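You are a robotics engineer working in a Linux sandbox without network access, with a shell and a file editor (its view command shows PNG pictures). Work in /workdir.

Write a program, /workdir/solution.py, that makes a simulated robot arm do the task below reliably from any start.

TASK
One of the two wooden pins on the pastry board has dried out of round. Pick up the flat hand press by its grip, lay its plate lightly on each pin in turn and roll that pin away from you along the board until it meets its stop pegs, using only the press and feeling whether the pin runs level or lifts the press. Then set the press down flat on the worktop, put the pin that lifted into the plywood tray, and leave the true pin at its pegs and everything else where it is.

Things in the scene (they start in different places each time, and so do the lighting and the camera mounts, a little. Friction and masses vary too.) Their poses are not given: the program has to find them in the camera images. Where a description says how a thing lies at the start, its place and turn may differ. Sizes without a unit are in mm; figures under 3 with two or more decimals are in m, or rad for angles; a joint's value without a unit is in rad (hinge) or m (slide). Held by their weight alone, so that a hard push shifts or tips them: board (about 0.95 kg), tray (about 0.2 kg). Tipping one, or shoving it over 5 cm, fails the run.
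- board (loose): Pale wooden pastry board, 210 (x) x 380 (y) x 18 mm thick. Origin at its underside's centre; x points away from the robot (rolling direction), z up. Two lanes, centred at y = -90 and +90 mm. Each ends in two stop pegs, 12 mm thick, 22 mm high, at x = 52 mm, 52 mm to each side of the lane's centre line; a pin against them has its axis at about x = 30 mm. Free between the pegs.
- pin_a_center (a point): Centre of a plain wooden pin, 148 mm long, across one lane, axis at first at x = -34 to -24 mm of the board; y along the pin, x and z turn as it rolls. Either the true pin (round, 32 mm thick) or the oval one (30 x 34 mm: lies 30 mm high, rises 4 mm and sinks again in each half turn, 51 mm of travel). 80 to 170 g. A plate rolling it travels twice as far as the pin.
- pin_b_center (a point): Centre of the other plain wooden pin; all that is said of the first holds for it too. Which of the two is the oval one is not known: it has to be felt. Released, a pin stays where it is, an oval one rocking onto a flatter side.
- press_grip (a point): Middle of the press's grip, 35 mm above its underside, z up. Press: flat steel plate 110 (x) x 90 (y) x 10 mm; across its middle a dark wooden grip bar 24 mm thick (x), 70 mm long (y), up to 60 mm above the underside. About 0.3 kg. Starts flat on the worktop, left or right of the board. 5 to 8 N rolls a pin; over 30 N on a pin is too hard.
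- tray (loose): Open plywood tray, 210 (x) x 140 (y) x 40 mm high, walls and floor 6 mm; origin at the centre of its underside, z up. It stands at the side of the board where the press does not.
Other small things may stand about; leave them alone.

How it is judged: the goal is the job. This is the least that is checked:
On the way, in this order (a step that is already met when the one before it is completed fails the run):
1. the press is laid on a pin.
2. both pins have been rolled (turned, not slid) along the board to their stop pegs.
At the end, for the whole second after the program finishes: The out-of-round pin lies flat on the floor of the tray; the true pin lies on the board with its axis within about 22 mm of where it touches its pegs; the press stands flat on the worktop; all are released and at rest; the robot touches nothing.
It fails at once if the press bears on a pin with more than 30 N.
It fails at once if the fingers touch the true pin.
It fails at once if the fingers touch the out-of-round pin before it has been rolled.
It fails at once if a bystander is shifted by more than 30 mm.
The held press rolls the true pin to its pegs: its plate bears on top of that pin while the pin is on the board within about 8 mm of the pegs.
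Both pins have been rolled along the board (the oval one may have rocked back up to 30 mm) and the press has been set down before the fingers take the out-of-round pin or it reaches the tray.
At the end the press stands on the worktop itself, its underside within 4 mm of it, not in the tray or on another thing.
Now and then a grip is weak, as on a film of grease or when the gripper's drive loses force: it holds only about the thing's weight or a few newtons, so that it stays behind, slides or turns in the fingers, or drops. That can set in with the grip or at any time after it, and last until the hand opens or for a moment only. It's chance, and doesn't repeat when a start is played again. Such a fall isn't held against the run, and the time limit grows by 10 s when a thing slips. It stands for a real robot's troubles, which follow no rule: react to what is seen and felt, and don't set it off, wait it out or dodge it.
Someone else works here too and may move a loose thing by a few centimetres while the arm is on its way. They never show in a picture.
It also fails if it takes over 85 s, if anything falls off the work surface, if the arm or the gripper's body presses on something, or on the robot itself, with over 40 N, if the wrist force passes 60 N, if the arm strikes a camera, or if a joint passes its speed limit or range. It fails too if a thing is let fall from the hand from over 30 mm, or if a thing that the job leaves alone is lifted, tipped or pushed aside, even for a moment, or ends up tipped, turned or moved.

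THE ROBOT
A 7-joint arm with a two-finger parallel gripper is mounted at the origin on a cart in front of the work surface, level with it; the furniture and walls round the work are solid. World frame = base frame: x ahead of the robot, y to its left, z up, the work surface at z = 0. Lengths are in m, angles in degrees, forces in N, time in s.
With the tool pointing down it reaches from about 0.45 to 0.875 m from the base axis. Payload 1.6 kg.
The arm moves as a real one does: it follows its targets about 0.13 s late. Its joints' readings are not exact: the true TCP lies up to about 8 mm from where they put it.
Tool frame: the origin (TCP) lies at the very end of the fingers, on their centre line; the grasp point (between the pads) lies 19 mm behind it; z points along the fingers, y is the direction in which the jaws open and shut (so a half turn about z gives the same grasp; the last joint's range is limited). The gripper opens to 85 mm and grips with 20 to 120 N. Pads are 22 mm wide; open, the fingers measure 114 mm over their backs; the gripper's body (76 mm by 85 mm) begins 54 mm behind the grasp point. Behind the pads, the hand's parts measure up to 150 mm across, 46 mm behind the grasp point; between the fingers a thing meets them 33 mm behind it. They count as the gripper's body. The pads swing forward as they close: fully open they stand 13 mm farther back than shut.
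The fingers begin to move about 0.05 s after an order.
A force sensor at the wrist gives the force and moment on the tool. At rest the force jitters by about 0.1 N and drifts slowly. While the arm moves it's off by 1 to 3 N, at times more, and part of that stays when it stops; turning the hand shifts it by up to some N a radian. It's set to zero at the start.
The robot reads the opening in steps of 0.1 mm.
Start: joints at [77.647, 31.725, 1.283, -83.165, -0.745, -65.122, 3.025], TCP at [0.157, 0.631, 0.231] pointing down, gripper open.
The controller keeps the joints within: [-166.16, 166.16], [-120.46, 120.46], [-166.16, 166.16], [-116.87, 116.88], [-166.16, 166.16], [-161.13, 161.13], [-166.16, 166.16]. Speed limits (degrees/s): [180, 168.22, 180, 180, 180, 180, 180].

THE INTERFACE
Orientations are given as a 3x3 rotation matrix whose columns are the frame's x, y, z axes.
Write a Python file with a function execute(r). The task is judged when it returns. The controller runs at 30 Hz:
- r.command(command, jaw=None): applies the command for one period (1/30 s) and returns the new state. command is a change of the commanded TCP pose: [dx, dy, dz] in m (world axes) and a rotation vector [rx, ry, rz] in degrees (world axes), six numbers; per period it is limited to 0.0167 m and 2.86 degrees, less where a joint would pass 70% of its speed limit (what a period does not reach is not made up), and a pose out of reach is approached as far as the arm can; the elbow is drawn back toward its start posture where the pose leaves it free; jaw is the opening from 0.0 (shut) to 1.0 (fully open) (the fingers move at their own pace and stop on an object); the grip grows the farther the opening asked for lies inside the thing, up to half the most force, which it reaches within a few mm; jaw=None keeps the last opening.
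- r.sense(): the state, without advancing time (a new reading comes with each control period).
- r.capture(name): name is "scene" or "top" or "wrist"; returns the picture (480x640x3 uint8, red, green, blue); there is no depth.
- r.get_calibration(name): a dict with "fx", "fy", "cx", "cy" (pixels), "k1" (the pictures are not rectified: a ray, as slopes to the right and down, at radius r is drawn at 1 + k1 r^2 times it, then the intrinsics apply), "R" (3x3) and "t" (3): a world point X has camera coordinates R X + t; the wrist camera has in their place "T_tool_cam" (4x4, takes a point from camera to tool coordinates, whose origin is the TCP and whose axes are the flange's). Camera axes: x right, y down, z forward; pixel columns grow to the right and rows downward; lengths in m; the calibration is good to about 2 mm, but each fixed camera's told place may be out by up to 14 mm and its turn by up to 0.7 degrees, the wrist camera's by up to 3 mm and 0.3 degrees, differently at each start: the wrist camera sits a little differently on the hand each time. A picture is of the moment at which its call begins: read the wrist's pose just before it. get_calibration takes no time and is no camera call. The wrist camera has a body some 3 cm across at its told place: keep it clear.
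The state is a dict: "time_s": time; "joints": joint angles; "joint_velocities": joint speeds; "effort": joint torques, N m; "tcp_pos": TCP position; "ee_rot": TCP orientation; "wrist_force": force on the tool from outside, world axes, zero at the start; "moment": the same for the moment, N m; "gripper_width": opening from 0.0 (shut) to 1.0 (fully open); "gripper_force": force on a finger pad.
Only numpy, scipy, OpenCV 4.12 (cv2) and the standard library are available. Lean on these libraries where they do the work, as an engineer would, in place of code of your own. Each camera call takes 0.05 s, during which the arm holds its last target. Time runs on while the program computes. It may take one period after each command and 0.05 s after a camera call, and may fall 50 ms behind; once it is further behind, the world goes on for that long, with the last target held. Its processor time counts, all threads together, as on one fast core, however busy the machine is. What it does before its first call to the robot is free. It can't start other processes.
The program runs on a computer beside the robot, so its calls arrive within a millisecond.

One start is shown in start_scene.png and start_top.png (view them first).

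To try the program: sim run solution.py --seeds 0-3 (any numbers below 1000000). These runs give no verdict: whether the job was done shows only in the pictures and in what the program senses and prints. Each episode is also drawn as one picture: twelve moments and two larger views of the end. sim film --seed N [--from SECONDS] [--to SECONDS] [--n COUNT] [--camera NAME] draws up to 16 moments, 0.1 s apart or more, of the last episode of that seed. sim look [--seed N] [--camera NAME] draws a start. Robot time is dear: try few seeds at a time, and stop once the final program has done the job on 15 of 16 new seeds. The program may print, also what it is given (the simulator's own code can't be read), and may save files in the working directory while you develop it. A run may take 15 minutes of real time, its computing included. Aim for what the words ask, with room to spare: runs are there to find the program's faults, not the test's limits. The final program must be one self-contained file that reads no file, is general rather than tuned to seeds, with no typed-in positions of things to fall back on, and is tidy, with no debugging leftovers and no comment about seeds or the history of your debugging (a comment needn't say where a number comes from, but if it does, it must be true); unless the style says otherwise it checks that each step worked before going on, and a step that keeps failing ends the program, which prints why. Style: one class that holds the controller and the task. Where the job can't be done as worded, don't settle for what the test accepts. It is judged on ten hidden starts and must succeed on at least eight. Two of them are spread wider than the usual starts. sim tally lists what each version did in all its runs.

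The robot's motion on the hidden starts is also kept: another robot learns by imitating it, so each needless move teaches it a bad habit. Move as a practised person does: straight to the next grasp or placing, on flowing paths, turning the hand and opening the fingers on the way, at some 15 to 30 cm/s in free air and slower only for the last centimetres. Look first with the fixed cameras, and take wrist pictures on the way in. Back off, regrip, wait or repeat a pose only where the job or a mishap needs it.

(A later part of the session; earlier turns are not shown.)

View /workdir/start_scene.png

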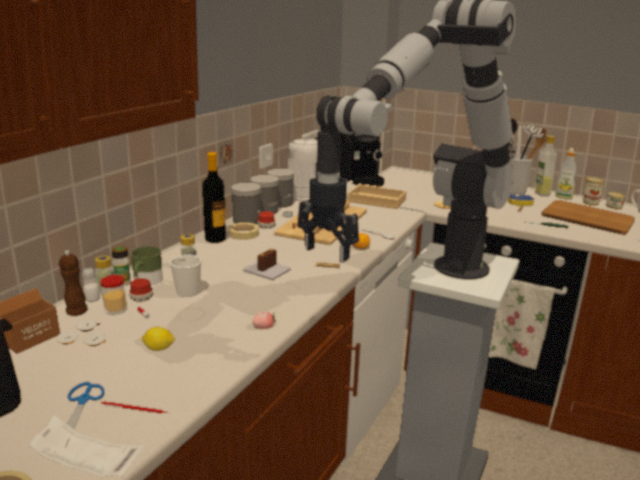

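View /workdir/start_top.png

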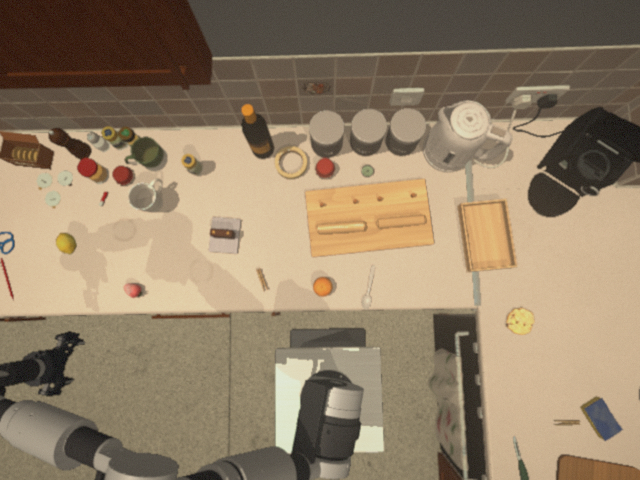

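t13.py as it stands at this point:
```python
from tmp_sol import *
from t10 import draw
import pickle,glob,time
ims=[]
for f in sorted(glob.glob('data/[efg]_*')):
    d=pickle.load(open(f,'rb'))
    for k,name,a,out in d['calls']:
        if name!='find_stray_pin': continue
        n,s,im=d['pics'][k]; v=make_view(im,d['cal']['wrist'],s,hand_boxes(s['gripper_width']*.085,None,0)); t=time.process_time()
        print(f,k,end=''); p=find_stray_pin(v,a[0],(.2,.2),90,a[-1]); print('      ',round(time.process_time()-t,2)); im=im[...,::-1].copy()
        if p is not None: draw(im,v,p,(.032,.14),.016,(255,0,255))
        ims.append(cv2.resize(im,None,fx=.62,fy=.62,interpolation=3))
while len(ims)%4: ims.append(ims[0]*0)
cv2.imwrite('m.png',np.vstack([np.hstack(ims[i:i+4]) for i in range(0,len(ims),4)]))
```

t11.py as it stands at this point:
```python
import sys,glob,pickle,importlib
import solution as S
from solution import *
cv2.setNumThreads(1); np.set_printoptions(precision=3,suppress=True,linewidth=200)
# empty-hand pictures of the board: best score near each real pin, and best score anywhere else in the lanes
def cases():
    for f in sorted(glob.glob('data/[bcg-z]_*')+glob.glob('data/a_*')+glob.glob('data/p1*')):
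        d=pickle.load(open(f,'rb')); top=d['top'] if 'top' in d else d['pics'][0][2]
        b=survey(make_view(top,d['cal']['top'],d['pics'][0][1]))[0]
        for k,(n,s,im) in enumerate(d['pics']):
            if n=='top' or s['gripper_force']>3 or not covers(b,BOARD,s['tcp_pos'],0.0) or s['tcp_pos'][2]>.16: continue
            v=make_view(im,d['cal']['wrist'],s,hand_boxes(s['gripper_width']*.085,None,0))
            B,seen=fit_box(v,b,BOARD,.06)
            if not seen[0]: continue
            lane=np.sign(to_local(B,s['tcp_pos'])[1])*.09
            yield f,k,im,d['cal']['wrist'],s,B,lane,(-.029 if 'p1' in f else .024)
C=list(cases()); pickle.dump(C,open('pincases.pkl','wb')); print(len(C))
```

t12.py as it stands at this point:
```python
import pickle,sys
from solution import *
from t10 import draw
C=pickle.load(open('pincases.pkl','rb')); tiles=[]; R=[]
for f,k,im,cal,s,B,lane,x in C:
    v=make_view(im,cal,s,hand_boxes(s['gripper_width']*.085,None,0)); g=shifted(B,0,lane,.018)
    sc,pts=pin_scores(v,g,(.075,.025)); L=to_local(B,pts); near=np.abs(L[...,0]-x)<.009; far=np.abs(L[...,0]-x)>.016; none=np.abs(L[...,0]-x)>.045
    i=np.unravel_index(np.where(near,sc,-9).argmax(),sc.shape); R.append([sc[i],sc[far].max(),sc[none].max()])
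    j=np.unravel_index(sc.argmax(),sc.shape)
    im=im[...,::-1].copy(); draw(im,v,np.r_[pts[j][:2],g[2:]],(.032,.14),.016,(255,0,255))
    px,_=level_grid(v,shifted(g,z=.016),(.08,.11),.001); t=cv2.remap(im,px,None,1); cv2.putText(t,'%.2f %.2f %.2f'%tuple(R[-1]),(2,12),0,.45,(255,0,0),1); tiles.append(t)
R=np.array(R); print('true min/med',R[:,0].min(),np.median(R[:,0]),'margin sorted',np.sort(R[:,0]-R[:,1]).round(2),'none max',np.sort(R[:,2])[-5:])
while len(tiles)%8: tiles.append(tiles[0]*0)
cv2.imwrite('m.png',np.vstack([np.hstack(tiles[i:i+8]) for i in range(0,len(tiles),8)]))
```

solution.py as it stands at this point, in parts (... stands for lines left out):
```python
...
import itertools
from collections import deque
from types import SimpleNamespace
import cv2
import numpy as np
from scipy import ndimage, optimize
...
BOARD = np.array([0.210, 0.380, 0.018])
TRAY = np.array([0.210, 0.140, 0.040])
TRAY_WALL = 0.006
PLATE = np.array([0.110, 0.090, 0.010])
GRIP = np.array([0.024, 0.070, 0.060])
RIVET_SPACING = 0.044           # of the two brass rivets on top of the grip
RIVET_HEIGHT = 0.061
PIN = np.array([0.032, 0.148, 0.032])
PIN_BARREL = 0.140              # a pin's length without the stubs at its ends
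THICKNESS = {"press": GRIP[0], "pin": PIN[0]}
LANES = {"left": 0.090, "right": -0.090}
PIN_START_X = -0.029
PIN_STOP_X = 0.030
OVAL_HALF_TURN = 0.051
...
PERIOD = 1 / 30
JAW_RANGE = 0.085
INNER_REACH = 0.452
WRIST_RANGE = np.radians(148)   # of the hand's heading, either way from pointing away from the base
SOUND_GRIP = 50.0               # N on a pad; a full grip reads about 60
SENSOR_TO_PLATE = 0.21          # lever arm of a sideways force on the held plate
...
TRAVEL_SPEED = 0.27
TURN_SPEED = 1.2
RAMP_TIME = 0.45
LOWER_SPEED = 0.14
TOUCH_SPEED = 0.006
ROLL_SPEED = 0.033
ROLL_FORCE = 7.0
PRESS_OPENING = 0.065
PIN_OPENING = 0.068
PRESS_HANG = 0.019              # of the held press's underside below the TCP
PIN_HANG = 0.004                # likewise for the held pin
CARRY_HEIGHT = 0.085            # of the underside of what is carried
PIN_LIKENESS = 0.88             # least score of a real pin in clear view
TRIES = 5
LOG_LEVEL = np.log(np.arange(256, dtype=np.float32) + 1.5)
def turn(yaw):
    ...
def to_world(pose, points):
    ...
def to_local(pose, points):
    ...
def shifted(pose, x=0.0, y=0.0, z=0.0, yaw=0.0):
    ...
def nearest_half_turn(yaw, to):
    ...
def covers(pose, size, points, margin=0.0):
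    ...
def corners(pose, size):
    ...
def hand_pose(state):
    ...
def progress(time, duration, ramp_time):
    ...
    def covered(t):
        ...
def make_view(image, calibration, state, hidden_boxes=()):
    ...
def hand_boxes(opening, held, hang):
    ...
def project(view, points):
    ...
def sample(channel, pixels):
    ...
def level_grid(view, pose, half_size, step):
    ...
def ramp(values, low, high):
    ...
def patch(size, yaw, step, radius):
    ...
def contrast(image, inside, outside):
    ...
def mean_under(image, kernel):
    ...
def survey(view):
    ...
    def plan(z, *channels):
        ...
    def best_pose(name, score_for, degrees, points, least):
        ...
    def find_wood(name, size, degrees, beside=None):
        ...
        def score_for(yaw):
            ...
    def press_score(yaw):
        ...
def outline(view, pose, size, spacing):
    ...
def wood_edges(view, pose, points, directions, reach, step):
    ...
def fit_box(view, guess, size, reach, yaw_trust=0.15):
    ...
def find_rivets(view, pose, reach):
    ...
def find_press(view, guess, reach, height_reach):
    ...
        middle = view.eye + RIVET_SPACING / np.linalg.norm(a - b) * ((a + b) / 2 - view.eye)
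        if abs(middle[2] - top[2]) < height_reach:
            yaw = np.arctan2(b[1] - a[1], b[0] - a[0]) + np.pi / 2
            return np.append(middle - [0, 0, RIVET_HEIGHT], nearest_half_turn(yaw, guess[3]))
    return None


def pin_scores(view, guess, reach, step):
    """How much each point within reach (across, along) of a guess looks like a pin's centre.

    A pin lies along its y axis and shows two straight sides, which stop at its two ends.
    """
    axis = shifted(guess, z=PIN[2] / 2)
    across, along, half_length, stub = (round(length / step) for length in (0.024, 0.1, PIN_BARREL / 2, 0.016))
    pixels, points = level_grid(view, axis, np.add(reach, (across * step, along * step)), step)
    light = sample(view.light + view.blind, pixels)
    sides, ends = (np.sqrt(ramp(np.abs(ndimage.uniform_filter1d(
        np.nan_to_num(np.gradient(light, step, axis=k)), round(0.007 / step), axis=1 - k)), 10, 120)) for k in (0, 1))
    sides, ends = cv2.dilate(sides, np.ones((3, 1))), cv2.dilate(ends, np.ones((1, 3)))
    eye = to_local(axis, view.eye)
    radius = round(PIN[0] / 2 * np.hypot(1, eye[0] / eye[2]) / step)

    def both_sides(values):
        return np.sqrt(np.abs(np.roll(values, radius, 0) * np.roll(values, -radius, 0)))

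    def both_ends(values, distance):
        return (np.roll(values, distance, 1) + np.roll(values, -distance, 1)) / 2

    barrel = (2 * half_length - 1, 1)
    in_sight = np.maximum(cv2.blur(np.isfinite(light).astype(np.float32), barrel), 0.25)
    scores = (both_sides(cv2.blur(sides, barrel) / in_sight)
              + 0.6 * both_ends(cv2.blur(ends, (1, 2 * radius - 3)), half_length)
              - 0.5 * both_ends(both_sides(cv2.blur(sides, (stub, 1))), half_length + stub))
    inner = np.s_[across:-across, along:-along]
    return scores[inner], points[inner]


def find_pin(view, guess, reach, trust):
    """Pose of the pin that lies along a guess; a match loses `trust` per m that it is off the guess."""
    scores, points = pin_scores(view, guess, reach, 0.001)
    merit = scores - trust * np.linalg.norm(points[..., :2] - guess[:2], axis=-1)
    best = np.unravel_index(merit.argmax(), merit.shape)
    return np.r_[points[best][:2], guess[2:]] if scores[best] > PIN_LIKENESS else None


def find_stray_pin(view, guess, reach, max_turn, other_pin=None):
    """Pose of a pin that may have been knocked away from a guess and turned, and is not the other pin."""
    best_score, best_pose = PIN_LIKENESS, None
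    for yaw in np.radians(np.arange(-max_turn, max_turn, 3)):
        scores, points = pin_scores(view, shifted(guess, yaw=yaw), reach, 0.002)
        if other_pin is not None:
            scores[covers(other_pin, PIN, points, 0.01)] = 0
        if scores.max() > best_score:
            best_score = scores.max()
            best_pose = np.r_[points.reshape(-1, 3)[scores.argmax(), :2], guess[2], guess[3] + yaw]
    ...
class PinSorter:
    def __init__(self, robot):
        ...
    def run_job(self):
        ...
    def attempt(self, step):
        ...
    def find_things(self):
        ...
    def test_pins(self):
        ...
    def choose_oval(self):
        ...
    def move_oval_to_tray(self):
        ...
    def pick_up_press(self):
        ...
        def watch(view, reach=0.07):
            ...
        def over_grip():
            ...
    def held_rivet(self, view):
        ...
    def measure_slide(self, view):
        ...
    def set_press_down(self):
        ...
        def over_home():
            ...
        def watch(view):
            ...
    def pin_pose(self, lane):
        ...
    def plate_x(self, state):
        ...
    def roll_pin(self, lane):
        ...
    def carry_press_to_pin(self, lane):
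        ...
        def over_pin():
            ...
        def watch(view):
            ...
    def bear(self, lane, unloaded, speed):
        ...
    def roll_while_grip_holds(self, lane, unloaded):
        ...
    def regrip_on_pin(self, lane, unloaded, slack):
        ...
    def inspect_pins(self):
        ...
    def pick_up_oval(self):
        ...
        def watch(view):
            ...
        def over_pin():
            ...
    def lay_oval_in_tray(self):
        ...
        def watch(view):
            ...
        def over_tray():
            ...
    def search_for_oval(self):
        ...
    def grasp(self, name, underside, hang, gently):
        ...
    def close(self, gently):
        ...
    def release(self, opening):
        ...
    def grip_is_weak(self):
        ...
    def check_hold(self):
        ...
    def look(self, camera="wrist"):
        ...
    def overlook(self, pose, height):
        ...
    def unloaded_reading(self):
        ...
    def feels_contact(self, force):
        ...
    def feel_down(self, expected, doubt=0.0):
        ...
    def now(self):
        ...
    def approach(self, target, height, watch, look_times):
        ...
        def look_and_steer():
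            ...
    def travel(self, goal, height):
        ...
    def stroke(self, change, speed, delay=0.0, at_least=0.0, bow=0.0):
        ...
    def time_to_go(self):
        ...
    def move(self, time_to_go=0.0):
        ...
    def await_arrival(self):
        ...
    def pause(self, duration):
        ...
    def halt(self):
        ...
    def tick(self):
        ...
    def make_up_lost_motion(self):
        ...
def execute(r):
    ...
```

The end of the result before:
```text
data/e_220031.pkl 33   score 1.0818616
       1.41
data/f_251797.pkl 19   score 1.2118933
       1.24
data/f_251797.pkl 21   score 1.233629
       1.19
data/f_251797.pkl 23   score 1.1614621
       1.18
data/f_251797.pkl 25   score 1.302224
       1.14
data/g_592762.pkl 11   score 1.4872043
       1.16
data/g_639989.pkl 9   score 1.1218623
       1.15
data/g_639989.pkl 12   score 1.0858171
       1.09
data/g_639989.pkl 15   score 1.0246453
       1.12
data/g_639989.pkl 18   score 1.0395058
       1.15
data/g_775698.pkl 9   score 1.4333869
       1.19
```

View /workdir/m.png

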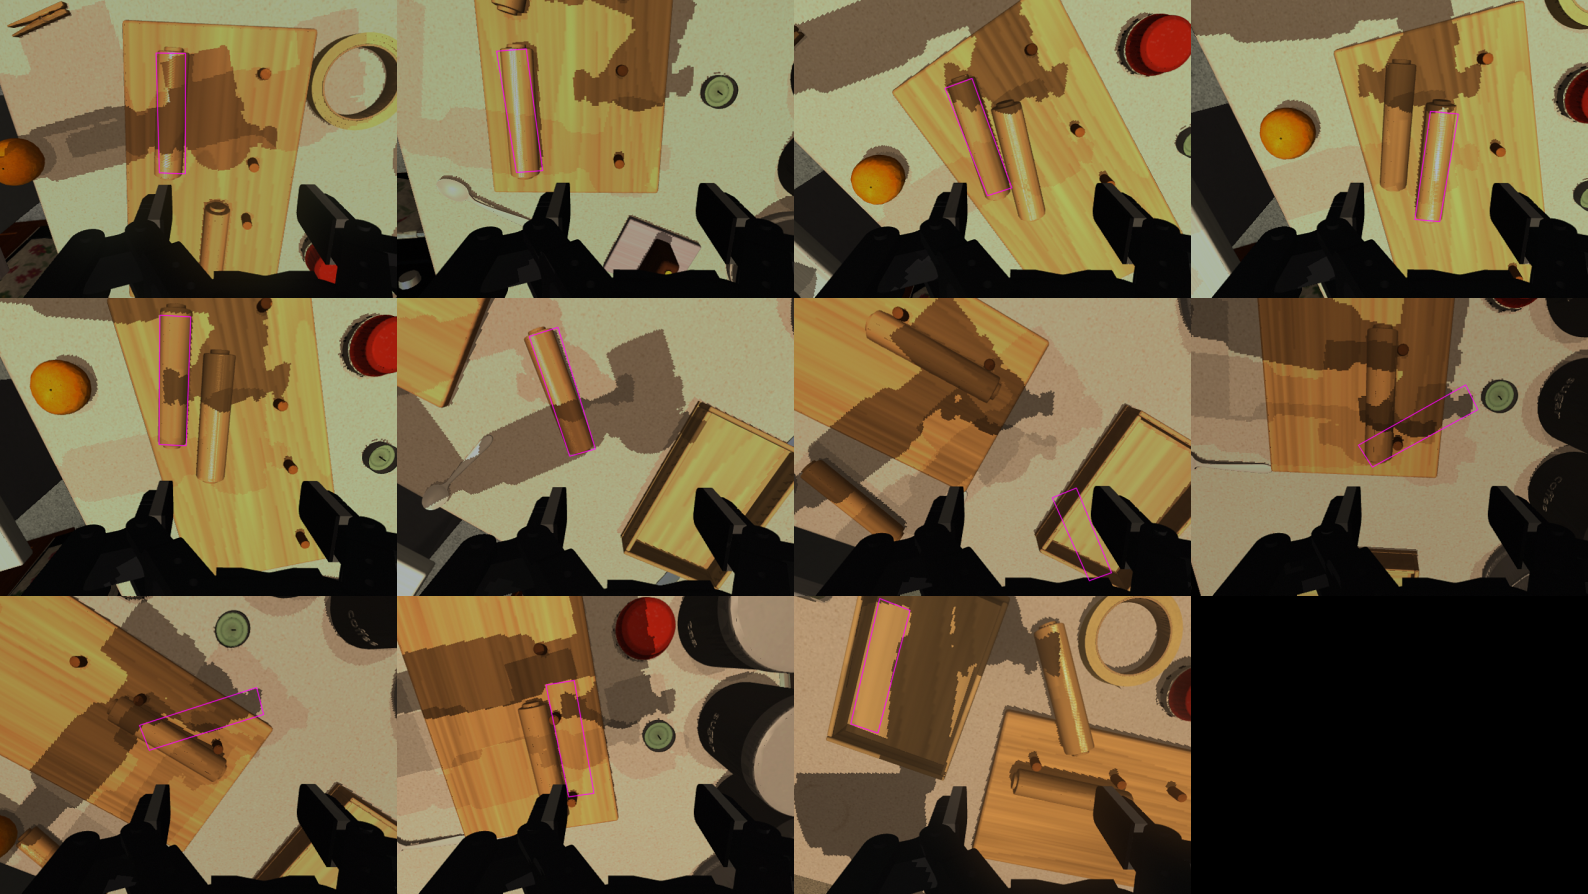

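```bash
cd /workdir; python3 - <<'E'
s=open('tmp_sol.py').read()
i=s.index("def pin_scores("); j=s.index("def find_pin(")
s=s[:i]+'''def pin_scores(view, guess, reach, step):
    """How much each point within reach (across, along) of a guess looks like a pin's centre.

    A pin lies along its y axis.  It shows two straight sides, which stop at its two ends, and is
    shaded round: darker towards the sides than along the middle.
    """
    def cells(length):
        return round(length / step)

    def both(values, distance, axis):
        return np.roll(values, cells(distance), axis), np.roll(values, -cells(distance), axis)

    def along(values, length):
        return cv2.blur(values, (cells(length) | 1, 1))

    axis = shifted(guess, z=PIN[2] / 2)
    border = (0.024, 0.1)
    pixels, points = level_grid(view, axis, np.add(reach, border), step)
    light = sample(view.light + view.blind, pixels)
    eye = to_local(axis, view.eye)
    radius = PIN[0] / 2 * np.hypot(1, eye[0] / eye[2])

    rise_across, rise_along = (np.nan_to_num(rise) for rise in np.gradient(light, step))
    sides = np.abs(along(rise_across, 0.015)) - 0.7 * along(np.abs(rise_along), 0.015) * 0.5
    ends = np.abs(cv2.blur(rise_along, (1, cells(0.009) | 1)))
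    sides = cv2.dilate(np.sqrt(ramp(sides, 8, 100)), np.ones((3, 1)))
    ends = cv2.dilate(np.sqrt(ramp(ends, 10, 120)), np.ones((1, 3)))
    strips = ndimage.uniform_filter1d(np.nan_to_num(light), 3, axis=0) + 0 * light
    dome = sum(both(strips, 0.3 * radius, 0)) / 2 - sum(both(strips, 0.75 * radius, 0)) / 2
    rounded = ramp(dome, 0.0, 0.1) * ramp(-dome, -0.6, -0.4)

    def pair(values):
        return np.sqrt(np.abs(np.multiply(*both(values, radius, 0))))

    in_sight = np.maximum(along(np.isfinite(light).astype(np.float32), PIN_BARREL), 0.5)
    scores = ((pair(along(sides, PIN_BARREL)) + 0.5 * along(rounded, PIN_BARREL)) / in_sight
              + 0.25 * sum(both(cv2.blur(ends, (1, cells(0.027) | 1)), PIN_BARREL / 2, 1))
              - 0.25 * sum(both(pair(along(sides, 0.016)), PIN_BARREL / 2 + 0.016, 1)))
    inner = np.s_[cells(border[0]):-cells(border[0]), cells(border[1]):-cells(border[1])]
    return scores[inner], points[inner]


'''+s[j:]
open('tmp_sol.py','w').write(s)
E
python3 t13.py; cp m.png m1.png; sed 's/from solution/from tmp_sol/' t12.py > t12b.py; python3 t11.py; python3 t12b.py
```

View /workdir/m1.png

View /workdir/m.png

```text
data/e_220031.pkl 33   score 1.4984647
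       1.41
data/f_251797.pkl 19   score 1.6237901
       1.32
data/f_251797.pkl 21   score 1.7382066
       1.32
data/f_251797.pkl 23   score 1.737042
       1.57
data/f_251797.pkl 25   score 1.727071
       1.38
data/g_592762.pkl 11   score 1.8370242
       1.26
data/g_639989.pkl 9   score 1.2705522
       1.32
data/g_639989.pkl 12   score 1.1291455
       1.24
data/g_639989.pkl 15   score 1.1222649
       1.24
data/g_639989.pkl 18   score 1.3057711
       1.3
data/g_775698.pkl 9   score 1.6182525
       1.2
44
Traceback (most recent call last):
  File "/workdir/t12b.py", line 7, in <module>
    sc,pts=pin_scores(v,g,(.075,.025)); L=to_local(B,pts); near=np.abs(L[...,0]-x)<.009; far=np.abs(L[...,0]-x)>.016; none=np.abs(L[...,0]-x)>.045
           ~~~~~~~~~~^^^^^^^^^^^^^^^^^
TypeError: pin_scores() missing 1 required positional argument: 'step'
```

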